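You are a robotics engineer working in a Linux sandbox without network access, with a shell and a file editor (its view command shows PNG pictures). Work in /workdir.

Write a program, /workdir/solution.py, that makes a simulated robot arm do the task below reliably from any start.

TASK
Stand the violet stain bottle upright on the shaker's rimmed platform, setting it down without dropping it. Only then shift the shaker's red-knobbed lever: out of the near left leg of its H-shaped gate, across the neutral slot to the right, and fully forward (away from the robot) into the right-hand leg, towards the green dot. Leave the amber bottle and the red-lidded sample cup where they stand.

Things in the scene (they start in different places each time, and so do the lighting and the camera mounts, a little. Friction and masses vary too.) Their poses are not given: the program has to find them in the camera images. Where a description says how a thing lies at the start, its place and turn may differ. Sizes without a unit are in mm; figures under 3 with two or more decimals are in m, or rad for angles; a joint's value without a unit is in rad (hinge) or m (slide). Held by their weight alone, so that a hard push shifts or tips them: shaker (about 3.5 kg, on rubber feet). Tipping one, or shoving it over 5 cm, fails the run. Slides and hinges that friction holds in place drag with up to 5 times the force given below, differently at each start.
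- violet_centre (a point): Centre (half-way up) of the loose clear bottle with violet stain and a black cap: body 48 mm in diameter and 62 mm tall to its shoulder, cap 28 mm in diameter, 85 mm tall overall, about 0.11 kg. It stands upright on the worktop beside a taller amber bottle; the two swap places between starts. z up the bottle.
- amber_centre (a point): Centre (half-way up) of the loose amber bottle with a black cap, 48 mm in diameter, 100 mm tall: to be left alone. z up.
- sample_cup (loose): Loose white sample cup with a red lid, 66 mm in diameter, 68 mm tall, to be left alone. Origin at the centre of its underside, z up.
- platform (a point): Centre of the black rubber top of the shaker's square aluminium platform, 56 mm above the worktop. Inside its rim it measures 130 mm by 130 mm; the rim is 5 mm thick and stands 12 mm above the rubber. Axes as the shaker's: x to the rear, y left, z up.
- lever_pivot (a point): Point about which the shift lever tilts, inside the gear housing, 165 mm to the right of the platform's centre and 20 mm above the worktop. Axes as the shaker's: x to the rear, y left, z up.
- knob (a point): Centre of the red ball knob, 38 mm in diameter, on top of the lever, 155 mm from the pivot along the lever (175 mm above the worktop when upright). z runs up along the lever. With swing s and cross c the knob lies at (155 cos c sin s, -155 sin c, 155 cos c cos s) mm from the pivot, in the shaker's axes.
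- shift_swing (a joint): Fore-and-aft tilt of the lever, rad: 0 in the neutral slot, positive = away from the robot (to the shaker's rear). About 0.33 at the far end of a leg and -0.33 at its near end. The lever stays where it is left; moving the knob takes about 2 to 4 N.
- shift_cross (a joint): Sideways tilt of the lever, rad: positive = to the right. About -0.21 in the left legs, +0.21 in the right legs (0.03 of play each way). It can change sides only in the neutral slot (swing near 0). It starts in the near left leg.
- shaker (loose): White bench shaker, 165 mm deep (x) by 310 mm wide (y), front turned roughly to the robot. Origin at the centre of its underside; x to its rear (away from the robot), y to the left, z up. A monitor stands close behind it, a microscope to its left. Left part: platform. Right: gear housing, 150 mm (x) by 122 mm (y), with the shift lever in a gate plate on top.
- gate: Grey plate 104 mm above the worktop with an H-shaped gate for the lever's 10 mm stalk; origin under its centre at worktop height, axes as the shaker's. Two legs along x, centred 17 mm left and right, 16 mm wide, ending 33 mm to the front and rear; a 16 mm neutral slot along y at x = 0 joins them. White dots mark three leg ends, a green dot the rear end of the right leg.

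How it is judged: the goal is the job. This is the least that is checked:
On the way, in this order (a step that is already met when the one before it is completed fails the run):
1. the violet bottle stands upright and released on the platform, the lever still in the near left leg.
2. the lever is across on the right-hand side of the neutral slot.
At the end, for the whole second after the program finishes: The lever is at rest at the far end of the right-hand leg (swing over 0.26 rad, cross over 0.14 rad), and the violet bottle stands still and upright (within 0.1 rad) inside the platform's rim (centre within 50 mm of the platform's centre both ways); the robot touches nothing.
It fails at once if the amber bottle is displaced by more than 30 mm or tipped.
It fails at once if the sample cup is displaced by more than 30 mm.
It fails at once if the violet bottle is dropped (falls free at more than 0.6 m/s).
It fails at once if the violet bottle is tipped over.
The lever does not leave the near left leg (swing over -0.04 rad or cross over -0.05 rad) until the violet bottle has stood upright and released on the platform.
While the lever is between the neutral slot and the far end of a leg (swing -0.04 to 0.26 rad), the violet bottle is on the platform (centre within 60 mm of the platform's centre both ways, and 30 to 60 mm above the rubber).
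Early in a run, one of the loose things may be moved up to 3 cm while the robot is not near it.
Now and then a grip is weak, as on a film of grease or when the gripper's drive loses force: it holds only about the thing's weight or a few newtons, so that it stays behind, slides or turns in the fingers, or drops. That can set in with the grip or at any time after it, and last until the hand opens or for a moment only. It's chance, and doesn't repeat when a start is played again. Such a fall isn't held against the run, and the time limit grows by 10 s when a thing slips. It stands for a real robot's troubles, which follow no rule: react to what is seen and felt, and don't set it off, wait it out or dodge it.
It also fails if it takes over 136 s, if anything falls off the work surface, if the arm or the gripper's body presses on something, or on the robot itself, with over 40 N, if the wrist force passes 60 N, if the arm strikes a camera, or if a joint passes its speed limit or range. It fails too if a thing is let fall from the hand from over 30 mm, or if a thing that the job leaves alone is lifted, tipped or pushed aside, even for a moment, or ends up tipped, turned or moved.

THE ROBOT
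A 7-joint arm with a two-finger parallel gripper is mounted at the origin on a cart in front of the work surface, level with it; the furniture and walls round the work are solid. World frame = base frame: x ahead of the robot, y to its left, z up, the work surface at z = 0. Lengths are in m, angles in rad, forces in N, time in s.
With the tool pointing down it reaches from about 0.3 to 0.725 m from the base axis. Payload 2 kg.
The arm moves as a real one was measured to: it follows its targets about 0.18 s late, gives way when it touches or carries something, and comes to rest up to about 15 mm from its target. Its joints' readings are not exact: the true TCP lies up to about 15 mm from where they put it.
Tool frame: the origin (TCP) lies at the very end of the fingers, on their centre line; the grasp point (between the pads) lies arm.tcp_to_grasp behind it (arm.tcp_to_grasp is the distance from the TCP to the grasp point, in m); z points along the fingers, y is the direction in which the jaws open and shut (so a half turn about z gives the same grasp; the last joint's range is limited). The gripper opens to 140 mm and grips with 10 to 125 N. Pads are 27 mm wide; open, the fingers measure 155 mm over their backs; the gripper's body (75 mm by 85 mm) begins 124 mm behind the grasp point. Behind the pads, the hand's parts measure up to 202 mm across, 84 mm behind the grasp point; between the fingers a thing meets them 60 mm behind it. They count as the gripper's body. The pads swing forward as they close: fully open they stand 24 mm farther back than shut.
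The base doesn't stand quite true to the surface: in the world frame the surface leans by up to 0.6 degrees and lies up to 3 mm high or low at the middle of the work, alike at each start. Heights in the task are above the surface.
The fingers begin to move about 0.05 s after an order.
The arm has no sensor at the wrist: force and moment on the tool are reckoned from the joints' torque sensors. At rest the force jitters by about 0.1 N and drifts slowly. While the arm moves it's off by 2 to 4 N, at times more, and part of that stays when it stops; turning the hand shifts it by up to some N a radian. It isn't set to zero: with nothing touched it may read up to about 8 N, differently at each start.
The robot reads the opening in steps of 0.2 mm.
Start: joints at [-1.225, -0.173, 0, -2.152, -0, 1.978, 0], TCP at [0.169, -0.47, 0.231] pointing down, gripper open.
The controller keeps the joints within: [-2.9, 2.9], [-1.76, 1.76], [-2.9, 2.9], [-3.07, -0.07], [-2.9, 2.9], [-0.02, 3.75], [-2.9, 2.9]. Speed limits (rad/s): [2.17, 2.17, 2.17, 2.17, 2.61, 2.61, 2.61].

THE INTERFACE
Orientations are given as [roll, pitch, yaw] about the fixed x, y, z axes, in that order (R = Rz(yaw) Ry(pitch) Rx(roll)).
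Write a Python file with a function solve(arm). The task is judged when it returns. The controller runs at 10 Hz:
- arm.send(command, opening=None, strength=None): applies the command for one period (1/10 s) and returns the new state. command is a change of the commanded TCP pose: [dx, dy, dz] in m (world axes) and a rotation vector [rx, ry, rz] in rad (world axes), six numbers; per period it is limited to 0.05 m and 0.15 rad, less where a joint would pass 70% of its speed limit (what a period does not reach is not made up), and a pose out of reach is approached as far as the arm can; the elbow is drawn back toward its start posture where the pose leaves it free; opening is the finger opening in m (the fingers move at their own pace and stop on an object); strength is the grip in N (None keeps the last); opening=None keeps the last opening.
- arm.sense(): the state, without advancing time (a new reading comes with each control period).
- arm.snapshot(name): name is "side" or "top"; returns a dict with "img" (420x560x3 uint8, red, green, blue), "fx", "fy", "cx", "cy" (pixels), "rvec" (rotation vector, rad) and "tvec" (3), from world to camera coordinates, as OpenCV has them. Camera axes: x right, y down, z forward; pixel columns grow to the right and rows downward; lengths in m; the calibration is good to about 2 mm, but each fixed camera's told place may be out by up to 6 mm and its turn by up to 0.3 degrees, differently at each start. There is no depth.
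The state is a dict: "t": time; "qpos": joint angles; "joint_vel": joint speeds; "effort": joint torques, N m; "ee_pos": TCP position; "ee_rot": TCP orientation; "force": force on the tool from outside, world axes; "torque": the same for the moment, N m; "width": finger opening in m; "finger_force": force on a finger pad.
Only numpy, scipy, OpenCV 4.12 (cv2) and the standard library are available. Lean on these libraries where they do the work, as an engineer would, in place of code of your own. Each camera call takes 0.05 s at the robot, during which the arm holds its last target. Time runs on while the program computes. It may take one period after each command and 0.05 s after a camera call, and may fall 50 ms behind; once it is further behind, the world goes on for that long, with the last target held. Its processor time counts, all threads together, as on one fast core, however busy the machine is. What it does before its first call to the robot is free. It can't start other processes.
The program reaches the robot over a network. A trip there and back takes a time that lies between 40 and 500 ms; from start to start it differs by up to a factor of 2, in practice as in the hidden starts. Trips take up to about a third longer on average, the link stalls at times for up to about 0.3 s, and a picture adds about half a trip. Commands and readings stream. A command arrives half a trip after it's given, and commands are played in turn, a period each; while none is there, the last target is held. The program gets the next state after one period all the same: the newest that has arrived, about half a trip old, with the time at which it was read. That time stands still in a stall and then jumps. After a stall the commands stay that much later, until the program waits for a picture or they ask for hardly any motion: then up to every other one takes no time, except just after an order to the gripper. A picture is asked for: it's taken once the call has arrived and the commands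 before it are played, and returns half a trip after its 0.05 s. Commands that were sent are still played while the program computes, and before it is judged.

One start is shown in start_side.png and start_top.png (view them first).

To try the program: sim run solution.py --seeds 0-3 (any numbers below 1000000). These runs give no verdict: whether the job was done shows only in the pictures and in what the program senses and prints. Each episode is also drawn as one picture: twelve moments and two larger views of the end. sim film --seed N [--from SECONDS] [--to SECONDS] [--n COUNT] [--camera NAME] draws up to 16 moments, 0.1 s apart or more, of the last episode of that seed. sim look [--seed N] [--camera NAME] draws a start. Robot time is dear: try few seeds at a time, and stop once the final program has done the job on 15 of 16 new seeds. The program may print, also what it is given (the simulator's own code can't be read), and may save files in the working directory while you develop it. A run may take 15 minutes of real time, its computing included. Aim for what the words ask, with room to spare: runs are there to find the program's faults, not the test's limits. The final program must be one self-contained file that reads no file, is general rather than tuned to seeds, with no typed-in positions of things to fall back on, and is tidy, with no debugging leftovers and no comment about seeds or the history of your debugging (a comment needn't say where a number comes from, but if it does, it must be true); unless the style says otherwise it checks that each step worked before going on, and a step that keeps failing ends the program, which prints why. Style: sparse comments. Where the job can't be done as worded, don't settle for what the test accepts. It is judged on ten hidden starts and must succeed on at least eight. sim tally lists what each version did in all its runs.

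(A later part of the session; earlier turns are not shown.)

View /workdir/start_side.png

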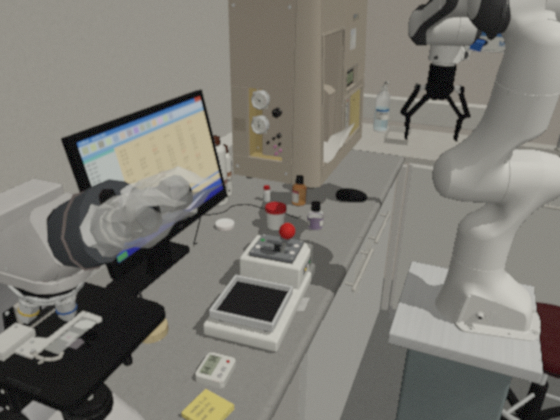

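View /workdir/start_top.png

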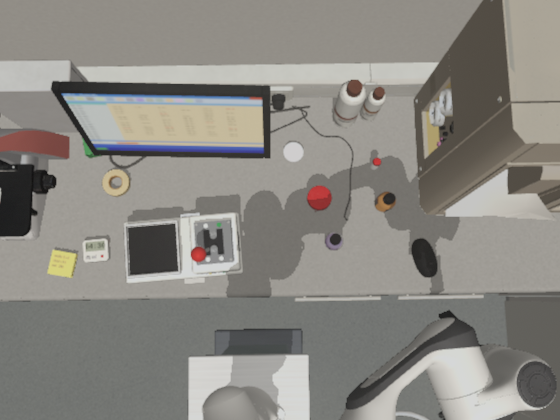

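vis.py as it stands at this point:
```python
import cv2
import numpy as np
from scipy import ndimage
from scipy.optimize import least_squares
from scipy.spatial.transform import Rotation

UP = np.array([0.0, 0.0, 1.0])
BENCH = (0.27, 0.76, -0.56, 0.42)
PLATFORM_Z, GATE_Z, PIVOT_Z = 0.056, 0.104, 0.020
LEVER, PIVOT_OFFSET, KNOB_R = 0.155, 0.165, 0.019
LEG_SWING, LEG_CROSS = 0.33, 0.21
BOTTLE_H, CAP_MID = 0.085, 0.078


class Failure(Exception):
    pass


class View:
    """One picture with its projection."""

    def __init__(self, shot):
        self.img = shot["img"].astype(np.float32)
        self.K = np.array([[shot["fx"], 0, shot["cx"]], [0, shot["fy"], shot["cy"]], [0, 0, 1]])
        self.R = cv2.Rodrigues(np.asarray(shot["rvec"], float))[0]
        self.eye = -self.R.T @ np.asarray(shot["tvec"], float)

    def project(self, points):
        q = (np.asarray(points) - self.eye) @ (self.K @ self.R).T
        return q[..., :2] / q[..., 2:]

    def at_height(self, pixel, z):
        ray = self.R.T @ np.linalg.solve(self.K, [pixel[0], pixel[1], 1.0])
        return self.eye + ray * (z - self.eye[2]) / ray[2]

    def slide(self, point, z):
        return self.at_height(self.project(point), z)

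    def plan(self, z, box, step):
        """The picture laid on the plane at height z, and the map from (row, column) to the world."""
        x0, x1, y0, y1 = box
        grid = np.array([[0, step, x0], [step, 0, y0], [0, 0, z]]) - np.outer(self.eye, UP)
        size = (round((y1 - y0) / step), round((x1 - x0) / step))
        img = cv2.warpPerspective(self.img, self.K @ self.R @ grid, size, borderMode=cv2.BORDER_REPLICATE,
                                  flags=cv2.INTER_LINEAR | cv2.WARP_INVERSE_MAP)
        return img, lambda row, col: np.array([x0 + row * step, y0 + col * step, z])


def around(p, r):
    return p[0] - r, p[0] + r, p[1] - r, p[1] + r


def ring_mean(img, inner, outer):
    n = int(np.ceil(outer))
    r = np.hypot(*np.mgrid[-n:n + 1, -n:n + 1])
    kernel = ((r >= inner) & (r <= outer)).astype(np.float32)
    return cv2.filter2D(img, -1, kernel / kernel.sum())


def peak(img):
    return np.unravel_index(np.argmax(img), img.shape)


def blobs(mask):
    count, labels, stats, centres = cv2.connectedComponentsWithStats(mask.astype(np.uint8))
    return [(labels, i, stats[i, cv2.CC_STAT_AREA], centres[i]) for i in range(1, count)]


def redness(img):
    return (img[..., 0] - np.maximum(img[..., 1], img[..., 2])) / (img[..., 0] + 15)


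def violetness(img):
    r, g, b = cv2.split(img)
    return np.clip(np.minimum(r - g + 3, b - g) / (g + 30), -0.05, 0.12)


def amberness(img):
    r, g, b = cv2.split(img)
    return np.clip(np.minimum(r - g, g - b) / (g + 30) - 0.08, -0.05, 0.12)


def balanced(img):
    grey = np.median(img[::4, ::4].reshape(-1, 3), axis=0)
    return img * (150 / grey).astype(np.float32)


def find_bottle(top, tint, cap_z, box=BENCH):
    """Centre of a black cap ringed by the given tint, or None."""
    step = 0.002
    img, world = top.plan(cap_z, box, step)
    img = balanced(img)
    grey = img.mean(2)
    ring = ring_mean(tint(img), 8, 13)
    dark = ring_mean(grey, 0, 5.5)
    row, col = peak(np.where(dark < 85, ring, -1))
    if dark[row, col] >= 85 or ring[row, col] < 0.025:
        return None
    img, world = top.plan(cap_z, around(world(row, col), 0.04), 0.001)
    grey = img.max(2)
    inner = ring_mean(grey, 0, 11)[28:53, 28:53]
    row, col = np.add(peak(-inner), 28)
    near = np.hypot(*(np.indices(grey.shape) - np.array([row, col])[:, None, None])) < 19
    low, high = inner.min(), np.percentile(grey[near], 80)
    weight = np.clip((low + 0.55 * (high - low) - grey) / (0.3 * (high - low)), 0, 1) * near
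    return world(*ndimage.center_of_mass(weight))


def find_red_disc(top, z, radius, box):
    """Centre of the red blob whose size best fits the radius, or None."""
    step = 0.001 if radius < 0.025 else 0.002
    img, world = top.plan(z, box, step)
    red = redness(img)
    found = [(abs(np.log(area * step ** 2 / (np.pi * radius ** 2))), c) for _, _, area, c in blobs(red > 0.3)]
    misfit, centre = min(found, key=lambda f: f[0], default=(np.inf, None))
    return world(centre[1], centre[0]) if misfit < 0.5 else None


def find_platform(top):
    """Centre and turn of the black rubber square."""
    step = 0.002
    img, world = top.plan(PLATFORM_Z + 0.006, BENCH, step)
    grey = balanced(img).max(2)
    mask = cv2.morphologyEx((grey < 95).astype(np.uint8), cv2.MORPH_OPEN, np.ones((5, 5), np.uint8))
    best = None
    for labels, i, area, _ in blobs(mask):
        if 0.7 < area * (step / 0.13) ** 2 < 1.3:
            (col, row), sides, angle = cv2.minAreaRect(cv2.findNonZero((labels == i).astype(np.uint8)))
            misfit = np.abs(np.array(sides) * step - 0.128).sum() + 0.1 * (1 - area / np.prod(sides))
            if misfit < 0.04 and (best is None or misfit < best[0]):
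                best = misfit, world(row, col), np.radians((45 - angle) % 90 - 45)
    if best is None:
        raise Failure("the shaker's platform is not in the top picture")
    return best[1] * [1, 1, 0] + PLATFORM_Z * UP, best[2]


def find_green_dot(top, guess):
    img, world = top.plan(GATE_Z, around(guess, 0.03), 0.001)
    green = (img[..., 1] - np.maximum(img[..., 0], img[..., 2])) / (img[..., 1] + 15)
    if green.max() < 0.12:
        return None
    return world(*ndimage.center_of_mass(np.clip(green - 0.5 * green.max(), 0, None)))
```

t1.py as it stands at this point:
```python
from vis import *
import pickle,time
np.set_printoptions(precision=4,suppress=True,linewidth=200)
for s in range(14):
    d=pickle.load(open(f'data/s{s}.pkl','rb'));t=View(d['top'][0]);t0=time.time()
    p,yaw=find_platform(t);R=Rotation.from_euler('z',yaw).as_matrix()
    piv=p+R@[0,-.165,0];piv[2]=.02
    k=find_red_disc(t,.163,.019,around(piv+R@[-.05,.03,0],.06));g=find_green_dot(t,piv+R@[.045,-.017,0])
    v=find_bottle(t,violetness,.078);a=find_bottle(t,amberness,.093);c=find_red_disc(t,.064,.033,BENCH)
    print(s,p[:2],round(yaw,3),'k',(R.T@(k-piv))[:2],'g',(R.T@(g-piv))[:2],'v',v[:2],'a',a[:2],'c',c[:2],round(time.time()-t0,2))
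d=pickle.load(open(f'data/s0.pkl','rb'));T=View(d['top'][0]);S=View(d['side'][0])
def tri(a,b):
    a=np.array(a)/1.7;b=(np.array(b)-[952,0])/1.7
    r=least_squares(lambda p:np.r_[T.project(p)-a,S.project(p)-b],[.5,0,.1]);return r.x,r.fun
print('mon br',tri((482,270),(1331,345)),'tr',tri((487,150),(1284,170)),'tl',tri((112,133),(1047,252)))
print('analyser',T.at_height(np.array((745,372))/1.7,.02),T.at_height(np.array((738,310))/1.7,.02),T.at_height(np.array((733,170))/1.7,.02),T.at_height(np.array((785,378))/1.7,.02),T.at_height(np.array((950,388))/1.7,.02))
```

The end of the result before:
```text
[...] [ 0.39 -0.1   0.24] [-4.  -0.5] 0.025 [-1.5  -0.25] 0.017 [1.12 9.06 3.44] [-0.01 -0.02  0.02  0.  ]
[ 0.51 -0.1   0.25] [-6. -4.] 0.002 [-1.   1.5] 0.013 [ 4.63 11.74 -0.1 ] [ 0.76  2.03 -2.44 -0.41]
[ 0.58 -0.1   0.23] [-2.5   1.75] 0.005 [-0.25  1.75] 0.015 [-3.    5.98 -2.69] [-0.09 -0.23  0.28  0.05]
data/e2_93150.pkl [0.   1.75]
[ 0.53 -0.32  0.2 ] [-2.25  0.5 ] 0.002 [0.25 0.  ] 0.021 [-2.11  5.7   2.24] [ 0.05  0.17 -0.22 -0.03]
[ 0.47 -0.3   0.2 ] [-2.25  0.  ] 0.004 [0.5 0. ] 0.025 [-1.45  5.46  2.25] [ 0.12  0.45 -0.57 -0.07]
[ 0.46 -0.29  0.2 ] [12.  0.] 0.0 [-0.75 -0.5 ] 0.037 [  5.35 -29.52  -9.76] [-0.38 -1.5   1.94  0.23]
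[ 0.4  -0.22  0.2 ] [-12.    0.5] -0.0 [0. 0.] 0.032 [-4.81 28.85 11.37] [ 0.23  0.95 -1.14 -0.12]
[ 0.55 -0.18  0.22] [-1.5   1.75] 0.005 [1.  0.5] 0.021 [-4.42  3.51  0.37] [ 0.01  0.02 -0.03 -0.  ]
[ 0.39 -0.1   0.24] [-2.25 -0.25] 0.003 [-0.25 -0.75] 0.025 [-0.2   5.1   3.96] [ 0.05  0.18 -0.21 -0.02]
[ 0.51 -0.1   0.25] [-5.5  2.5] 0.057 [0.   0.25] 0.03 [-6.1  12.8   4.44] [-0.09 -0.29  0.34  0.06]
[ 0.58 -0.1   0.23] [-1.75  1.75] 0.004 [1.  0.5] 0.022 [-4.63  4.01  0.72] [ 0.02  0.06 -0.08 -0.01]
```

```bash
cd /workdir; cat > solution.py <<'E'
"""Stand the violet bottle on the shaker's platform, then shift the lever to the green dot.

Positions are those the top camera gives for things of known height. The arm is tied to
that frame by sighting its own fingertips.
"""
from types import SimpleNamespace

import cv2
import numpy as np
from scipy import ndimage
from scipy.optimize import least_squares
from scipy.spatial.transform import Rotation, Slerp

UP = np.array([0.0, 0.0, 1.0])
SEARCH = (0.27, 0.76, -0.60, 0.42)

PLATFORM_Z, GATE_Z, PIVOT_Z = 0.056, 0.104, 0.020
LEVER, PIVOT_OFFSET, KNOB_R = 0.155, 0.165, 0.019
LEG_SWING, LEG_CROSS = 0.33, 0.21
VIOLET_CAP_Z, AMBER_CAP_Z = 0.077, 0.092

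GRIP_Z, HOVER_Z, CARRY_Z = 0.022, 0.15, 0.165
BOTTLE_OPENING, KNOB_OPENING = 0.088, 0.075
BOTTLE_GRIP, KNOB_GRIP = 40, 50
KNOB_DEPTH = 0.024
BUMP_FORCE, LEVER_FORCE = 25, 26
TRIES = 4


class Failure(Exception):
    """The job cannot go on."""


class Setback(Exception):
    """A step did not work and may be tried again."""


# Vision

class View:
    """One picture with its projection."""

    def __init__(self, shot):
        self.img = shot["img"].astype(np.float32)
        self.K = np.array([[shot["fx"], 0, shot["cx"]], [0, shot["fy"], shot["cy"]], [0, 0, 1]])
        self.R = cv2.Rodrigues(np.asarray(shot["rvec"], float))[0]
        self.eye = -self.R.T @ np.asarray(shot["tvec"], float)

    def project(self, points):
        q = (np.asarray(points) - self.eye) @ (self.K @ self.R).T
        return q[..., :2] / q[..., 2:]

    def slide(self, point, z):
        """The point at height z on the line of sight through the given one."""
        ray = point - self.eye
        return self.eye + ray * (z - self.eye[2]) / ray[2]

    def plan(self, z, box, step):
        """The picture laid on the plane at height z, and the map from (row, column) to the world."""
        x0, x1, y0, y1 = box
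        grid = np.array([[0, step, x0], [step, 0, y0], [0, 0, z]]) - np.outer(self.eye, UP)
        size = (round((y1 - y0) / step), round((x1 - x0) / step))
        img = cv2.warpPerspective(self.img, self.K @ self.R @ grid, size, borderMode=cv2.BORDER_REPLICATE,
                                  flags=cv2.INTER_LINEAR | cv2.WARP_INVERSE_MAP)
        return img, lambda row, col: np.array([x0 + row * step, y0 + col * step, z])


def at_z(p, z):
    return np.array([p[0], p[1], z])


def around(p, r):
    return p[0] - r, p[0] + r, p[1] - r, p[1] + r


def ring_mean(img, inner, outer):
    n = int(np.ceil(outer))
    r = np.hypot(*np.mgrid[-n:n + 1, -n:n + 1])
    kernel = ((r >= inner) & (r <= outer)).astype(np.float32)
    return cv2.filter2D(img, -1, kernel / kernel.sum())


def peak(img):
    return np.unravel_index(np.argmax(img), img.shape)


def opened(mask, size):
    return cv2.morphologyEx(mask.astype(np.uint8), cv2.MORPH_OPEN, np.ones((size, size), np.uint8))


def blobs(mask):
    count, labels, stats, centres = cv2.connectedComponentsWithStats(mask.astype(np.uint8))
    return labels, [(i, stats[i, cv2.CC_STAT_AREA], centres[i][::-1]) for i in range(1, count)]


def redness(img):
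    r, g, b = cv2.split(img)
    return (r - np.maximum(g, b)) / (r + 15)


def violetness(img):
    r, g, b = cv2.split(img)
    return np.clip(np.minimum(r - g + 3, b - g) / (g + 30), -0.05, 0.12)


def amberness(img):
    r, g, b = cv2.split(img)
    return np.clip(np.minimum(r - g, g - b) / (g + 30) - 0.08, -0.05, 0.12)


def brightness(img):
    r, g, b = cv2.split(img)
    return np.maximum(np.maximum(r, g), b)


def worktop_plan(top, z, step):
    """A plan of the whole worktop, balanced so that the worktop is a grey of 150."""
    img, world = top.plan(z, SEARCH, step)
    grey = np.median(img[::6, ::6].reshape(-1, 3), axis=0)
    return img * (150 / grey).astype(np.float32), world


def find_bottle(top, tint, cap_z):
    """Centre of a black cap ringed by the given tint, or None."""
    img, world = worktop_plan(top, cap_z, 0.002)
    ring = ring_mean(tint(img), 8, 13)
    ring[ring_mean(brightness(img), 0, 5.5) > 90] = 0
    if ring.max() < 0.025:
        return None
    img, world = top.plan(cap_z, around(world(*peak(ring)), 0.04), 0.001)
    grey = brightness(img)
    inner = ring_mean(grey, 0, 11)[33:48, 33:48]
    centre = np.add(peak(-inner), 33)
    near = np.hypot(*(np.indices(grey.shape) - centre[:, None, None])) < 19
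    dark, light = inner.min(), np.percentile(grey[near], 80)
    weight = np.clip((0.55 - (grey - dark) / max(light - dark, 1)) / 0.3, 0, 1) * near
    return world(*ndimage.center_of_mass(weight))


def find_platform(top):
    """Centre and turn of the black rubber square."""
    step = 0.002
    img, world = worktop_plan(top, PLATFORM_Z + 0.006, step)
    labels, found = blobs(opened(brightness(img) < 95, 5))
    squares = []
    for i, area, _ in found:
        if 0.6 < area * (step / 0.13) ** 2 < 1.3:
            (col, row), sides, angle = cv2.minAreaRect(cv2.findNonZero((labels == i).astype(np.uint8)))
            misfit = np.abs(np.array(sides) * step - 0.128).sum() + 0.05 * (1 - area / np.prod(sides))
            squares.append((misfit, world(row, col), np.radians((45 - angle) % 90 - 45)))
    misfit, centre, yaw = min(squares, key=lambda s: s[0], default=(np.inf, None, None))
    if misfit > 0.04:
        raise Setback("the shaker's platform is not in the top picture")
    return at_z(centre, PLATFORM_Z), yaw


def find_green_dot(top, guess):
    img, world = top.plan(GATE_Z, around(guess, 0.03), 0.001)
    green = redness(img[..., [1, 0, 2]])
    if green.max() < 0.1:
        raise Setback("the gate's green dot is not in the top picture")
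    return world(*ndimage.center_of_mass(np.clip(green - 0.5 * green.max(), 0, None)))


def find_knob(top, pivot):
    img, world = top.plan(PIVOT_Z + LEVER, around(pivot, 0.085), 0.001)
    _, found = blobs(redness(img) > 0.27)
    discs = [(abs(np.log(area * 1e-6 / (np.pi * KNOB_R ** 2))), centre) for _, area, centre in found]
    misfit, centre = min(discs, key=lambda d: d[0], default=(np.inf, None))
    if misfit > 0.5:
        raise Setback("the lever's knob is not in the top picture")
    knob = world(*centre)
    for _ in range(3):
        knob = top.slide(knob, PIVOT_Z + np.sqrt(LEVER ** 2 - np.sum((knob - pivot)[:2] ** 2)))
    return knob


class Shaker:
    """The shaker's pose and its lever, from a top picture."""

    def __init__(self, top):
        self.platform, yaw = find_platform(top)
        dot_place = np.array([0.0435, -PIVOT_OFFSET - 0.017, 0])
        dot = find_green_dot(top, self.platform + Rotation.from_euler("z", yaw).apply(dot_place)) - self.platform
        self.yaw = 0.3 * yaw + 0.7 * (np.arctan2(dot[1], dot[0]) - np.arctan2(dot_place[1], dot_place[0]))
        self.axes = Rotation.from_euler("z", self.yaw)
        self.pivot = at_z(self.platform + self.axes.apply([0, -PIVOT_OFFSET, 0]), PIVOT_Z)
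        self.knob = find_knob(top, self.pivot)

    def local(self, p):
        return self.axes.inv().apply(p - self.pivot)

    def world(self, x, y, z):
        return at_z(self.pivot + self.axes.apply([x, y, 0]), z)

    def knob_at(self, swing, cross):
        along = [np.cos(cross) * np.sin(swing), -np.sin(cross), np.cos(cross) * np.cos(swing)]
        return self.pivot + LEVER * self.axes.apply(along)

    def angles(self, knob):
        x, y, _ = self.local(knob) / LEVER
        cross = -np.arcsin(y)
        return np.array([np.arcsin(x / np.cos(cross)), cross])

    def on_platform(self, p, margin):
        return np.abs(self.axes.inv().apply(p - self.platform)[:2]).max() < margin


def box_points(p, R, half_x, half_y, z0, z1):
    return p + R.apply([[x, y, z] for x in (-half_x, half_x) for y in (-half_y, half_y) for z in (z0, z1)])


def stacked_rings(centre, rings):
    turn = np.linspace(0, 2 * np.pi, 24)
    return centre + np.vstack([np.c_[r * np.cos(turn), r * np.sin(turn), np.full(24, z)] for r, z in rings])


def match_shape(view, seen, trust, body, blank=None, reach=12):
    """Pixel shift that best lays a convex body's outline on the 0..1 map `seen`, and the misfit left.

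    The outline of `blank` is not compared.
    """
    zoom, band = 4, 3
    outline = view.project(body)
    corner = np.floor(outline.min(0)).astype(int) - band - 1
    size = np.ceil(outline.max(0)).astype(int) + band + 2 - corner

    def fill(points):
        hull = cv2.convexHull(np.round(((points - corner + 0.5) * zoom - 0.5) * 16).astype(np.int32))
        return cv2.fillConvexPoly(np.zeros(size[::-1] * zoom, np.float32), hull, 1.0, shift=4)

    def window(img):
        origin = corner - reach - 0.5 + 0.5 / zoom
        warp = np.array([[1 / zoom, 0, origin[0]], [0, 1 / zoom, origin[1]]])
        return cv2.warpAffine(img.astype(np.float32), warp, tuple(int(n) for n in (size + 2 * reach) * zoom),
                              flags=cv2.INTER_LINEAR | cv2.WARP_INVERSE_MAP)

    def total(img, template):
        return cv2.matchTemplate(img, template, cv2.TM_CCORR)

    disc = cv2.getStructuringElement(cv2.MORPH_ELLIPSE, (2 * band * zoom + 1,) * 2)
    shape = fill(outline)
    care = cv2.dilate(shape, disc)
    if blank is not None:
        care *= 1 - cv2.dilate(fill(view.project(blank)), np.ones_like(disc))
    shape = cv2.GaussianBlur(shape, (0, 0), 0.5 * zoom)
    seen, trust = window(seen), window(trust)
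    error = total(trust * seen ** 2 + 0.12 * (1 - trust), care)
    error += total(trust, care * shape ** 2) - 2 * total(trust * seen, care * shape)
    row, col = peak(-error)
    return np.array([col, row]) / zoom - reach, error[row, col] / care.sum()


def patch(grey, pixel, size):
    return cv2.getRectSubPix(grey, (size, size), (float(pixel[0]), float(pixel[1])))


def match_knob(side, knob):
    seen = np.clip((redness(side.img) - 0.15) / 0.25, 0, 1)
    ball = stacked_rings(knob, [(KNOB_R * np.cos(a), KNOB_R * np.sin(a)) for a in np.linspace(-1.5, 1.5, 13)])
    return match_shape(side, seen, np.ones_like(seen), ball)


def match_cap(side, cap):
    grey = brightness(side.img)
    seen = np.clip((np.percentile(patch(grey, side.project(cap), 31), 3) + 55 - grey) / 40, 0, 1)
    return match_shape(side, seen, np.ones_like(seen), stacked_rings(cap, [(0.014, -0.008), (0.014, 0.008)]))


def match_fingertips(view, empty, p, R):
    """Pixel of the shut fingers' end near p, or None. `empty` is the same view without the hand."""
    grey, behind = brightness(view.img), brightness(empty.img)
    black = np.percentile(patch(grey, view.project(p + R.apply([0, 0, -0.02])), 31), 3)
    cover = (behind - grey) / np.maximum(behind - black, 10)
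    seen = np.clip((cover - 0.3) / 0.5, 0, 1)
    trust = np.clip((cv2.erode(behind, np.ones((3, 3))) - black - 12) / 15, 0, 1)
    shift, misfit = match_shape(view, seen, trust, box_points(p, R, 0.0125, 0.007, -0.045, 0),
                                blank=box_points(p, R, 0.0135, 0.02, -0.07, -0.05))
    return view.project(p) + shift if misfit < 0.06 and np.abs(shift).max() < 11.5 else None


def side_shift(scene):
    """Pixel shift that brings the side camera into line with the top one."""
    matches = [match_knob(scene.side, scene.shaker.knob)]
    matches += [match_cap(scene.side, cap) for cap in (scene.violet, scene.amber) if cap is not None]
    shifts, misfits = map(np.array, zip(*matches))
    agree = np.linalg.norm(shifts - shifts[misfits.argmin()], axis=1) < 3
    return np.average(shifts[agree], axis=0, weights=1 / (misfits[agree] + 0.02))


# Grasp planning

def attitude(yaw, lean=0.0):
    """Fingers down with the jaws along heading `yaw`, the wrist then leaned towards heading yaw - 90 degrees."""
    return Rotation.from_euler("ZYX", [yaw + np.pi / 2, lean, np.pi])


# Spheres (x, y, z, radius) that cover the half-open hand and the wrist, in the tool frame.
HAND = np.array(
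    [(x, s * 0.05, -z, 0.008) for s in (-1, 1) for x in (-0.007, 0.007) for z in (0.01, 0.03, 0.05, 0.07)]
    + [(0, s * 0.064, -z, 0.02) for s in (-1, 1) for z in (0.09, 0.12, 0.16)]
    + [(0, 0, -z, 0.052) for z in (0.18, 0.24, 0.32, 0.40)]
    + [(0.045, 0.045, -0.27, 0.045)])


def obstacle_maps(scene):
    """(distance map, height) for each kind of thing near the violet bottle, and the maps' step."""
    step = 0.004
    low, _ = worktop_plan(scene.top, 0.02, step)
    lids, _ = worktop_plan(scene.top, 0.06, step)
    xy = np.indices(low.shape[:2]).transpose(1, 2, 0) * step + [SEARCH[0], SEARCH[2]]

    def near(p, radius):
        return np.linalg.norm(xy - p[:2], axis=2) < radius

    others = ~near(scene.violet, 0.05)
    warm = (low[..., 0] - low[..., 2]) / (low[..., 0] + low[..., 2] + 10) > 0.045
    furniture = opened(warm & others, 3)
    labels, found = blobs(furniture)
    furniture = np.isin(labels, [i for i, area, _ in found if area * step ** 2 > 0.008])
    local = (xy - scene.shaker.pivot[:2]) @ scene.shaker.axes.as_matrix()[:2, :2]
    masks = [(furniture, 1.0),
             ((opened(brightness(low) < 60, 5) > 0) & others, 0.045),
             (redness(lids) > 0.45, 0.07),
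             ((np.abs(local) < [0.085, 0.07]).all(2), GATE_Z),
             (near(scene.shaker.knob, KNOB_R), scene.shaker.knob[2] + KNOB_R)]
    if scene.amber is not None:
        masks.append((near(scene.amber, 0.026), 0.1))
    return [(ndimage.distance_transform_edt(~mask) * step, height) for mask, height in masks if mask.any()], step


def plan_grasp(scene, centre):
    """The yaw and lean that keep the hand clear of the bottle's neighbours."""
    maps, step = obstacle_maps(scene)
    yaw, lean = (g.ravel() for g in np.meshgrid(np.radians(np.arange(150, 331, 10)), np.arange(0, 0.36, 0.07)))
    turns = np.array([attitude(*pair).as_matrix() for pair in zip(yaw, lean)])
    spheres = centre + (HAND[:, :3] + 0.02 * UP) @ turns.transpose(0, 2, 1)
    cells = [(spheres[..., 0] - SEARCH[0]) / step, (spheres[..., 1] - SEARCH[2]) / step]
    room = np.full(len(yaw), np.inf)
    for distance, height in maps:
        aside = ndimage.map_coordinates(distance, cells, order=1, mode="nearest")
        gaps = np.hypot(aside, np.maximum(spheres[..., 2] - height, 0)) - HAND[:, 3]
        room = np.minimum(room, gaps.min(1))
    best = np.argmax(np.minimum(room, 0.035) - 0.02 * lean - 0.002 * np.abs(yaw - np.radians(225)))
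    if room[best] < 0.006:
        raise Failure("there is no room for the fingers round the violet bottle")
    return yaw[best], lean[best]


# Motion

class Hand:
    """Moves the fingertips in the top camera's frame."""

    def __init__(self, arm):
        self.arm = arm
        self.state = arm.sense()
        self.order, self.turn = self.state["ee_pos"].copy(), self.rotation
        self.goal = self.order.copy()
        self.offset = np.zeros(3)
        self.watch = None
        self.tare()

    @property
    def position(self):
        return self.state["ee_pos"] + self.offset

    @property
    def rotation(self):
        return Rotation.from_euler("xyz", self.state["ee_rot"])

    @property
    def width(self):
        return self.state["width"]

    @property
    def force(self):
        return self.state["force"] - self.zero

    def tare(self):
        self.zero = self.state["force"].copy()

    def send(self, order=None, turn=None, **fingers):
        order = self.order if order is None else order
        turn = self.turn if turn is None else turn
        self.state = self.arm.send(np.r_[order - self.order, (turn * self.turn.inv()).as_rotvec()], **fingers)
        self.order, self.turn = order, turn
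        if self.watch:
            self.watch()

    def rest(self):
        """Wait until the commands have been played and the arm is still."""
        start, still = self.state["t"], 0
        while still < 2 and self.state["t"] < start + 2.0:
            before = self.state
            self.send()
            dt = self.state["t"] - before["t"]
            if dt > 0 and self.state["t"] > start + 0.6:
                speed = np.linalg.norm(self.state["ee_pos"] - before["ee_pos"]) / dt
                still = still + 1 if speed < 0.006 else 0

    def glide(self, *points, turn=None, speed=0.25, trimmed=False, rest=True):
        """Move through the points, turning on the way to the first. `trimmed` keeps the last correction."""
        trim = self.order - (self.goal - self.offset) if trimmed else 0
        path = np.vstack([self.order, np.array(points) - self.offset + trim])
        turns = [self.turn] + [self.turn if turn is None else turn] * len(points)
        times = np.linalg.norm(np.diff(path, axis=0), axis=1) / speed + 1e-3
        times[0] = max(times[0], (turns[1] * turns[0].inv()).magnitude() / 0.9)
        times = np.r_[0, np.cumsum(times)]
        slerp = Slerp(times, Rotation.concatenate(turns))
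        self.goal = np.array(points[-1])
        for u in np.linspace(0, 1, int(15 * times[-1]) + 4)[1:]:
            t = min(u * u * (3 - 2 * u), 1) * times[-1]
            self.send(np.array([np.interp(t, times, axis) for axis in path.T]), slerp(t))
            if np.linalg.norm(self.force) > BUMP_FORCE:
                self.give_way()
                raise Setback("the hand ran into something")
        if rest:
            self.rest()

    def nudge(self, step):
        for _ in range(2):
            self.send(self.order + step / 2)
        self.rest()

    def settle(self, tolerance, axes=(1, 1, 1)):
        """Take out what the joints' friction leaves of the way to the goal."""
        for _ in range(5):
            error = (self.goal - self.position) * axes
            if np.linalg.norm(error) < tolerance:
                return
            self.nudge(np.clip(error, -0.01, 0.01))
        if np.linalg.norm((self.goal - self.position) * axes) > tolerance + 0.004:
            raise Setback("the hand does not reach its goal")

    def give_way(self):
        """Draw the commanded pose back to where the arm is."""
        for order in np.linspace(self.order, self.state["ee_pos"], 4)[1:]:
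            self.send(order)
        self.rest()
        self.goal = self.order + self.offset

    def fingers(self, opening, strength=None):
        """Move the fingers gently and wait until they stop."""
        for width in np.linspace(self.width, opening, int(abs(opening - self.width) / 0.01) + 2)[1:]:
            self.send(opening=float(width), strength=strength)
        self.rest()


# The job

class Job:
    def __init__(self, arm):
        self.arm = arm
        self.hand = Hand(arm)

    def picture(self, name):
        view = View(self.arm.snapshot(name))
        self.hand.send()
        return view

    def survey(self):
        top, side = self.picture("top"), self.picture("side")
        shaker = Shaker(top)
        violet = find_bottle(top, violetness, VIOLET_CAP_Z)
        placed = violet is not None and shaker.on_platform(top.slide(violet, VIOLET_CAP_Z + PLATFORM_Z), 0.065)
        if placed:
            violet = find_bottle(top, violetness, VIOLET_CAP_Z + PLATFORM_Z)
        scene = SimpleNamespace(top=top, side=side, shaker=shaker, violet=violet, placed=placed,
                                amber=find_bottle(top, amberness, AMBER_CAP_Z))
        scene.shift = side_shift(scene)
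        return scene

    def stand_back(self):
        """Rise, draw back out of both cameras' way, and look."""
        hand = self.hand
        hand.watch = None
        here = hand.order + hand.offset
        if here[2] < 0.21 and here[0] > 0.28:
            hand.glide(at_z(here, 0.23), speed=0.2, trimmed=True, rest=False)
        bearing = np.clip(np.arctan2(here[1], here[0]), -0.8, 0.0) - 0.25
        hand.glide([0.31 * np.cos(bearing), 0.31 * np.sin(bearing), 0.29], turn=attitude(np.radians(225)), rest=False)
        hand.send(opening=0.0)
        hand.rest()
        hand.tare()
        return self.survey()

    def calibrate(self, scene):
        """Find the fingertips in both cameras, the hand leaned back so that the top one sees them."""
        hand = self.hand
        spots = [np.array([r * np.cos(a), r * np.sin(a), 0.22]) for r in (0.55, 0.59) for a in (-0.55, -0.47, -0.39)]

        def backdrop(spot):
            return min(np.percentile(patch(brightness(scene.top.img), scene.top.project(spot), 25), 3), 90)

        hand.send(opening=0.0)
        hand.glide([0.33, -0.3, 0.27], turn=attitude(np.radians(250), 0.2), rest=False)
        for spot in sorted(spots, key=backdrop, reverse=True)[:TRIES]:
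            hand.glide(spot, turn=attitude(1.5 * np.pi, 0.6))
            top = self.picture("top")
            p_top, R = hand.position, hand.rotation
            side = self.picture("side")
            p_side = hand.position
            in_top = match_fingertips(top, scene.top, p_top, R)
            in_side = match_fingertips(side, scene.side, p_side, R)
            if in_top is None or in_side is None:
                continue
            fit = least_squares(lambda d: np.r_[top.project(p_top + d) - in_top,
                                                side.project(p_side + d) + scene.shift - in_side], np.zeros(3))
            if np.abs(fit.fun).max() < 1.5:
                hand.offset = fit.x
                hand.goal = hand.order + hand.offset
                return
        raise Failure("the fingertips cannot be found in the pictures")

    def sight_fingertips(self, scene, shift):
        """Refine the calibration across the side camera's line of sight, in the pose at hand."""
        hand = self.hand
        side = self.picture("side")
        p = hand.position
        pixel = match_fingertips(side, scene.side, p, hand.rotation)
        if pixel is not None:
            across = np.cross(p - side.eye, UP)
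            basis = np.c_[across / np.linalg.norm(across), UP]
            change = basis @ least_squares(lambda d: side.project(p + basis @ d) + shift - pixel, np.zeros(2)).x
            if np.linalg.norm(change) < 0.01:
                hand.offset = hand.offset + change
                hand.goal = hand.goal + change
        return side

    def pick_bottle(self, scene):
        """Grip the violet bottle's body. Returns the hand's lean and its height above the bottle's base."""
        hand = self.hand
        if scene.violet is None:
            raise Setback("no upright violet bottle is in sight")
        base = at_z(scene.violet, scene.violet[2] - VIOLET_CAP_Z)
        centre = base + (GRIP_Z + 0.02) * UP
        yaw, lean = plan_grasp(scene, centre)
        turn = attitude(yaw, lean)
        grip = centre + turn.apply([0, 0, 0.02])
        hand.glide(at_z(grip, 0.22), at_z(grip, base[2] + HOVER_Z), turn=turn)
        side = self.sight_fingertips(scene, scene.shift)
        for match, thing in ((match_cap, scene.violet), (match_cap, scene.amber), (match_knob, scene.shaker.knob)):
            if thing is not None:
                (before, misfit), (now, _) = match(scene.side, thing), match(side, thing)
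                if misfit < 0.11 and np.linalg.norm(now - before) > 1.3:
                    raise Setback("something has moved since the last look")
        hand.send(opening=BOTTLE_OPENING)
        hand.tare()
        hand.glide(at_z(grip, base[2] + 0.11), speed=0.12)
        hand.settle(0.005, (1, 1, 0))
        hand.glide(grip, speed=0.1, trimmed=True)
        hand.settle(0.003)
        hand.fingers(0.0, BOTTLE_GRIP)
        if not 0.042 < hand.width < 0.054:
            hand.fingers(BOTTLE_OPENING)
            raise Setback("the fingers missed the bottle")
        return lean, hand.position - base

    def carry_bottle(self, shaker, lean, hold):
        """Carry the bottle low over the gate, behind the knob, to above the platform."""
        hand = self.hand
        gripped, start = hand.rotation, hand.goal

        def still_held():
            if hand.width < 0.04:
                raise Setback("the bottle slipped")

        hand.watch = still_held
        hand.glide(at_z(start, CARRY_Z), speed=0.15, trimmed=True)
        turn = attitude(np.radians(250), lean)
        ahead = at_z((turn * gripped.inv()).apply(hold), 0)
        lane = shaker.local(shaker.knob)[0] + 0.075
        route = [shaker.world(lane, -0.04, CARRY_Z), shaker.world(lane, 0.08, CARRY_Z), at_z(shaker.platform, CARRY_Z)]
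        hand.glide(*(p + ahead for p in route), turn=turn)

    def set_down(self, height):
        """Lower the bottle until the platform bears it, and let go."""
        hand = self.hand
        hand.glide(at_z(hand.goal, height + 0.03), speed=0.1)
        hand.settle(0.006, (1, 1, 0))
        hand.tare()
        while hand.force[2] < 4 and hand.order[2] + hand.offset[2] > height - 0.025:
            hand.send(hand.order - 0.0015 * UP)
        hand.watch = None
        hand.rest()
        hand.fingers(BOTTLE_OPENING - 0.008)
        hand.goal = at_z(hand.goal, hand.position[2])

    def move_bottle(self, scene):
        lean, hold = self.pick_bottle(scene)
        self.carry_bottle(scene.shaker, lean, hold)
        self.set_down(PLATFORM_Z + hold[2])

    def shift_lever(self, scene):
        hand, shaker = self.hand, scene.shaker
        lean = np.clip(2.5 * (shaker.pivot[0] - 0.46), 0, 0.25)

        def pose(swing, cross):
            turn = shaker.axes * Rotation.from_euler("x", cross) * attitude(1.5 * np.pi, lean)
            return shaker.knob_at(swing, cross) + turn.apply([0, 0, KNOB_DEPTH]), turn

        angles = shaker.angles(shaker.knob)
        grip, turn = pose(*angles)
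        hover = grip - turn.apply([0, 0, 0.075])
        hand.glide(hover + 0.02 * UP, hover, turn=turn)
        shift, misfit = match_knob(scene.side, shaker.knob)
        self.sight_fingertips(scene, shift if misfit < 0.05 else scene.shift)
        hand.send(opening=KNOB_OPENING)
        hand.tare()
        hand.glide(hover, rest=False)
        hand.glide(grip, speed=0.1)
        hand.settle(0.0025)
        hand.tare()
        try:
            hand.fingers(0.0, KNOB_GRIP)
            self.drive_lever(shaker, pose, angles)
        finally:
            hand.watch = None
            hand.give_way()
            hand.fingers(KNOB_OPENING)

    def drive_lever(self, shaker, pose, angles):
        """With the knob in the fingers, follow what is left of the way through the gate."""
        hand = self.hand
        in_hand = hand.rotation.inv().apply(shaker.knob - hand.position) * [1, 0, 1]
        trim = hand.order + hand.offset - pose(*angles)[0]

        def still_held():
            if not 0.032 < hand.width < 0.046:
                raise Setback("the knob is not in the fingers")
            if np.linalg.norm(hand.force) > LEVER_FORCE:
                raise Setback("the lever is blocked")

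        def lever_now():
            return shaker.angles(hand.position + hand.rotation.apply(in_hand))

        legs = [((LEG_SWING, LEG_CROSS), (0.02, 0.04))]
        if angles[1] < LEG_CROSS - 0.035:
            legs.insert(0, ((0, LEG_CROSS), (0.04, 0.02)))
            if abs(angles[0]) > 0.02:
                legs.insert(0, ((0, angles[1]), (0.015, 0.04)))
        hand.watch = still_held
        for goal, tolerance in legs:
            lead = hand.order + hand.offset - pose(*angles)[0]
            for u in np.linspace(0, 1, int(np.abs(goal - angles).max() / 0.022) + 3)[1:]:
                p, turn = pose(*(angles + u * (goal - angles)))
                hand.send(p - hand.offset + trim + (lead - trim) * max(0, 1 - 3 * u), turn)
            hand.rest()
            angles = np.array(goal)
            for _ in range(8):
                if (np.abs(angles - lever_now()) < tolerance).all():
                    break
                hand.nudge(np.clip(shaker.knob_at(*angles) - shaker.knob_at(*lever_now()), -0.012, 0.012))
            else:
                raise Setback("the lever does not follow")

    def repeat(self, step, done, scene):
        """Try a step until a fresh look shows that it has worked."""
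        trouble = None
        for _ in range(TRIES):
            try:
                step(scene)
                trouble = "the pictures show it undone"
            except Setback as setback:
                trouble = setback
                print(f"{step.__name__}: {setback}")
            scene = self.stand_back()
            if done(scene):
                return scene
        raise Failure(f"{step.__name__} keeps failing: {trouble}")

    def run(self):
        self.calibrate(self.survey())
        scene = self.repeat(self.move_bottle, bottle_placed, self.stand_back())
        scene = self.repeat(self.shift_lever, lever_shifted, scene)
        if not bottle_placed(scene):
            raise Failure("the bottle is no longer seen standing on the platform")


def bottle_placed(scene):
    return scene.placed and scene.shaker.on_platform(scene.violet, 0.04)


def lever_shifted(scene):
    swing, cross = scene.shaker.angles(scene.shaker.knob)
    return swing > LEG_SWING - 0.04 and cross > LEG_CROSS - 0.05


def solve(arm):
    try:
        Job(arm).run()
        print("Done: the bottle stands on the platform and the lever is at the green dot.")
    except (Failure, Setback) as reason:
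        print(f"Stopped: {reason}.")
E
cat > dev_tail.py <<'E'

import pickle as _pk, time as _time
_solve=solve
def solve(arm):
    np.set_printoptions(precision=3,suppress=True,linewidth=200)
    L={'steps':[],'shots':[],'marks':[]}; G={}
    class A:
        tcp_to_grasp=arm.tcp_to_grasp
        def sense(s): return arm.sense()
        def send(s,c,**k):
            st=arm.send(c,**k); h=G.get('h')
            L['steps'].append((None if h is None else h.order+c[:3],st,k)); return st
        def snapshot(s,n):
            d=arm.snapshot(n); L['shots'].append((n,arm.sense()['t'],d)); return d
    def wrap(cls,name,show=None):
        f=getattr(cls,name)
        def g(self,*a,**k):
            if cls is Job: G['h']=self.hand
            h=G['h']; L['marks'].append((name,len(L['steps'])))
            r=f(self,*a,**k)
            print('%5.1f %s'%(h.state['t'],name), show(self,r) if show else '')
            return r
        g.__name__=name; setattr(cls,name,g)
    def sv(j,s):
        return 'plat %s yaw %.2f lever %s violet %s placed %s rel %s amber %s shift %s'%(s.shaker.platform[:2],s.shaker.yaw,s.shaker.angles(s.shaker.knob),s.violet,s.placed,None if s.violet is None or not s.placed else (s.violet-s.shaker.platform)[:2],None if s.amber is None else s.amber[:2],s.shift.round(1))
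    wrap(Job,'survey',sv)
    for n in('calibrate','sight_fingertips'): wrap(Job,n,lambda j,r:(j.hand.offset*1000).round(1))
    hs=lambda j,r:'%s w %.4f ff %.1f err %s F %s'%('' if r is None else r,j.hand.width,j.hand.state['finger_force'],((j.hand.position-j.hand.goal)*1000).round(1),j.hand.force.round(1))
    for n in('pick_bottle','carry_bottle','set_down','drive_lever'): wrap(Job,n,hs)
    try: _solve(A())
    finally:
        nm='data/r%d.pkl'%int(abs(L['shots'][0][2]['tvec'][0])*1e6); _pk.dump(L,open(nm,'wb')); print(nm)
E
cat > mk.sh <<'E'
cat solution.py dev_tail.py > dev.py
E
cat > t5.py <<'E'
from solution import *
import pickle,time
np.set_printoptions(precision=3,suppress=True,linewidth=200)
print(attitude(1.5*np.pi,.6).as_matrix(),attitude(np.pi).as_matrix())
ims=[]
for s in range(14):
    d=pickle.load(open(f'data/s{s}.pkl','rb'))
    j=Job.__new__(Job);j.picture=lambda n:View(d[n][0]);t0=time.time();sc=j.survey();t1=time.time()
    y,l=plan_grasp(sc,at_z(sc.violet,.042));t2=time.time()
    print(s,sc.violet,sc.shaker.angles(sc.shaker.knob),sc.shift,np.degrees(y),l,round(t1-t0,2),round(t2-t1,2))
    maps,step=obstacle_maps(sc);im=worktop_plan(sc.top,.02,.002)[0].clip(0,255).astype(np.uint8)[...,::-1].copy()
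    for (m,h),col in zip(maps,[(255,0,0),(0,255,0),(0,0,255),(255,255,0),(255,0,255),(0,255,255)]):
        cs,_=cv2.findContours((m==0).astype(np.uint8),1,1);cv2.drawContours(im,[c*2 for c in cs],-1,col)
    for p,r in zip(at_z(sc.violet,.042)+attitude(y,l).apply(HAND[:,:3]+.02*UP),HAND[:,3]): cv2.circle(im,(int((p[1]-SEARCH[2])/.002),int((p[0]-SEARCH[0])/.002)),int(r/.002),(255,255,255))
    ims.append(im[::-1,::-1][:,130:])
ims+=[ims[0]*0]*2
cv2.imwrite('m.png',np.vstack([np.hstack(ims[i:i+4]) for i in range(0,16,4)]))
E
python3 t5.py
```

View /workdir/m.png

```text
[[ 0.825 -0.    -0.565]
 [-0.    -1.     0.   ]
 [-0.565  0.    -0.825]] [[-0. -1. -0.]
 [-1.  0.  0.]
 [ 0.  0. -1.]]
0 [ 0.567 -0.378  0.077] [-0.29  -0.199] [0.894 4.299] 160.0 0.0 0.47 0.03
1 [ 0.507 -0.332  0.077] [-0.272 -0.211] [ 0.107 -0.613] 220.0 0.0 0.41 0.03
2 [ 0.511 -0.341  0.077] [-0.239 -0.188] [-1.282  3.461] 220.0 0.0 0.46 0.03
3 [ 0.58  -0.411  0.077] [-0.176 -0.209] [-0.43 -0.34] 330.0 0.21000000000000002 0.34 0.03
4 [ 0.49  -0.361  0.077] [-0.178 -0.206] [-2.83   1.852] 200.0 0.0 0.46 0.04
5 [ 0.372 -0.249  0.077] [-0.276 -0.203] [-0.571  1.137] 220.0 0.0 0.46 0.04
6 [ 0.415 -0.246  0.077] [-0.297 -0.228] [-0.096  1.234] 220.0 0.0 0.45 0.04
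7 [ 0.577 -0.361  0.077] [-0.291 -0.206] [-0.633  1.002] 290.0 0.0 0.43 0.03
8 [ 0.399 -0.302  0.077] [-0.286 -0.21 ] [ 1.001 -1.628] 220.0 0.0 0.42 0.04
9 [ 0.44  -0.15   0.077] [-0.203 -0.196] [-0.171  5.396] 180.0 0.0 0.45 0.04
10 [ 0.575 -0.366  0.077] [-0.191 -0.217] [-1.061  1.872] 310.0 0.0 0.46 0.04
11 [ 0.484 -0.204  0.077] [-0.28 -0.21] [-6.903 -1.72 ] 220.0 0.0 0.43 0.04
12 [ 0.53  -0.412  0.077] [-0.181 -0.202] [-1.484  0.354] 330.0 0.21000000000000002 0.44 0.02
13 [ 0.467 -0.305  0.077] [-0.206 -0.2  ] [2.677 0.702] 220.0 0.0 0.44 0.04
```

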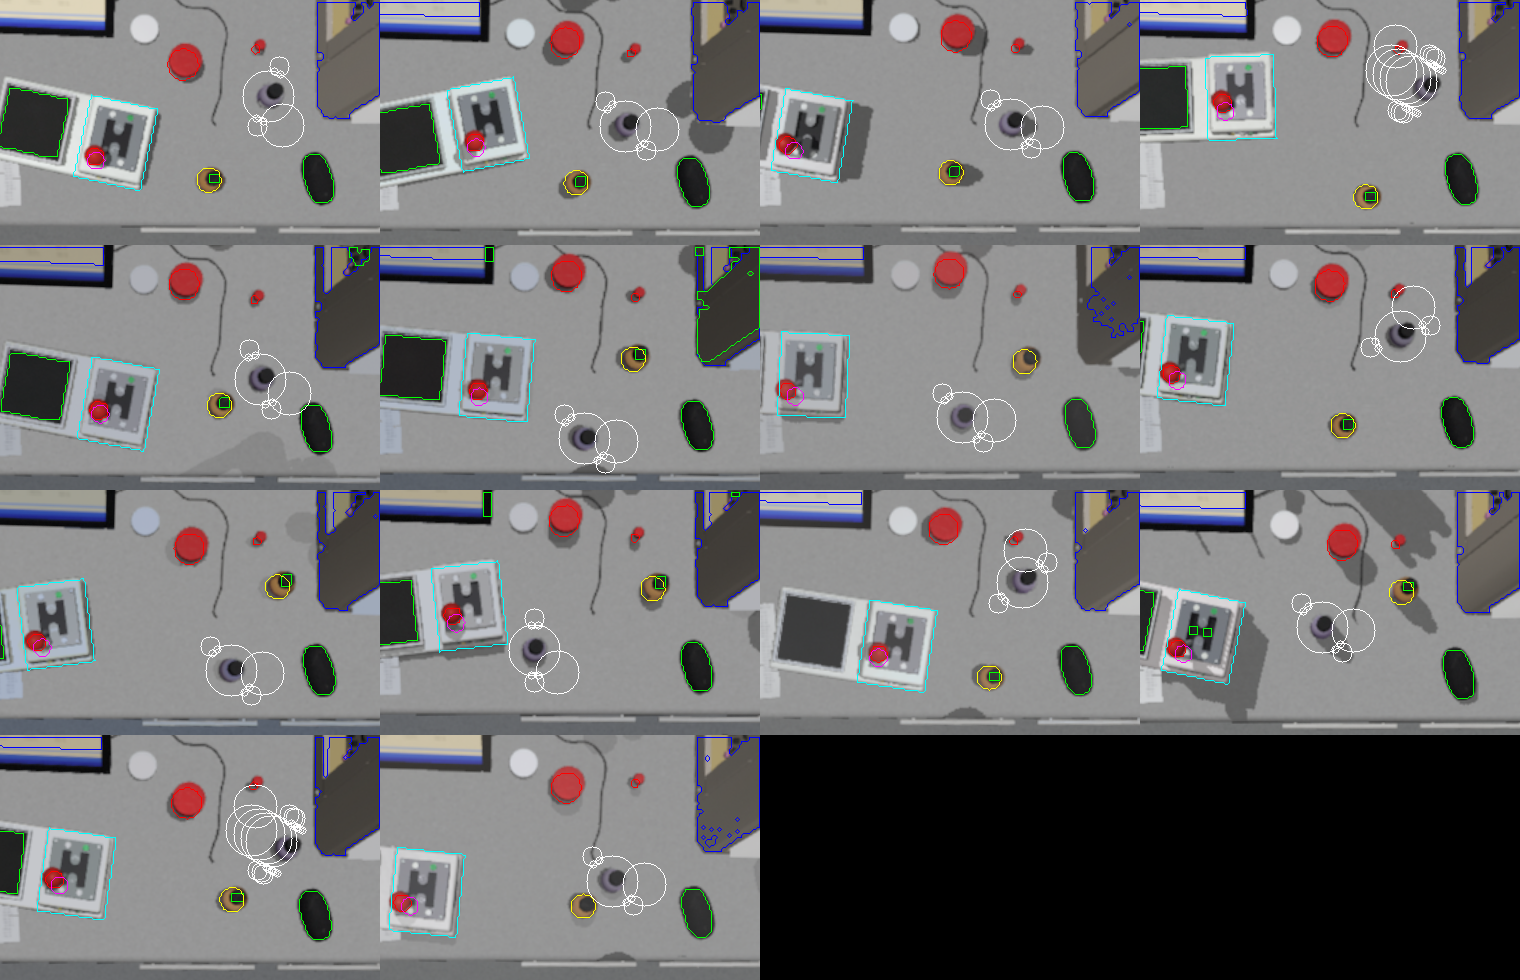

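```bash
cd /workdir; sed -i 's/\[yaw + np.pi \/ 2, lean, np.pi\]/[yaw + np.pi \/ 2, -lean, np.pi]/' solution.py
cat > t6.py <<'E'
from solution import *
import pickle
ims=[]
for s in range(14):
    d=pickle.load(open(f'data/s{s}.pkl','rb'));low,_=worktop_plan(View(d['top'][0]),.02,.004)
    low=cv2.blur(low,(3,3));w=(low[..., 0] - low[..., 2]) / (low[..., 0] + low[..., 2] + 10)
    ims.append(np.hstack([cv2.applyColorMap(np.clip(w*2550,0,255).astype(np.uint8),cv2.COLORMAP_JET)[::-1,::-1][:,100:],cv2.applyColorMap(np.clip(brightness(low)*2-50,0,255).astype(np.uint8),cv2.COLORMAP_JET)[::-1,::-1][:,100:]]))
    print(s,w[80,25].round(3),brightness(low)[80,25].round(),w[80,10].round(3))
ims+=[ims[0]*0]*2
cv2.imwrite('m.png',np.vstack([np.hstack(ims[i:i+4]) for i in range(0,16,4)]))
E
python3 t6.py
```

View /workdir/m.png

```text
0 0.059 108.0 0.059
1 0.06 81.0 0.06
2 0.062 108.0 0.057
3 0.057 84.0 0.057
4 0.063 64.0 0.063
5 0.066 55.0 0.065
6 0.045 75.0 0.047
7 0.065 63.0 0.064
8 0.067 69.0 0.067
9 0.061 65.0 0.065
10 0.057 90.0 0.059
11 0.06 106.0 0.059
12 0.066 67.0 0.061
13 0.05 91.0 0.049
```

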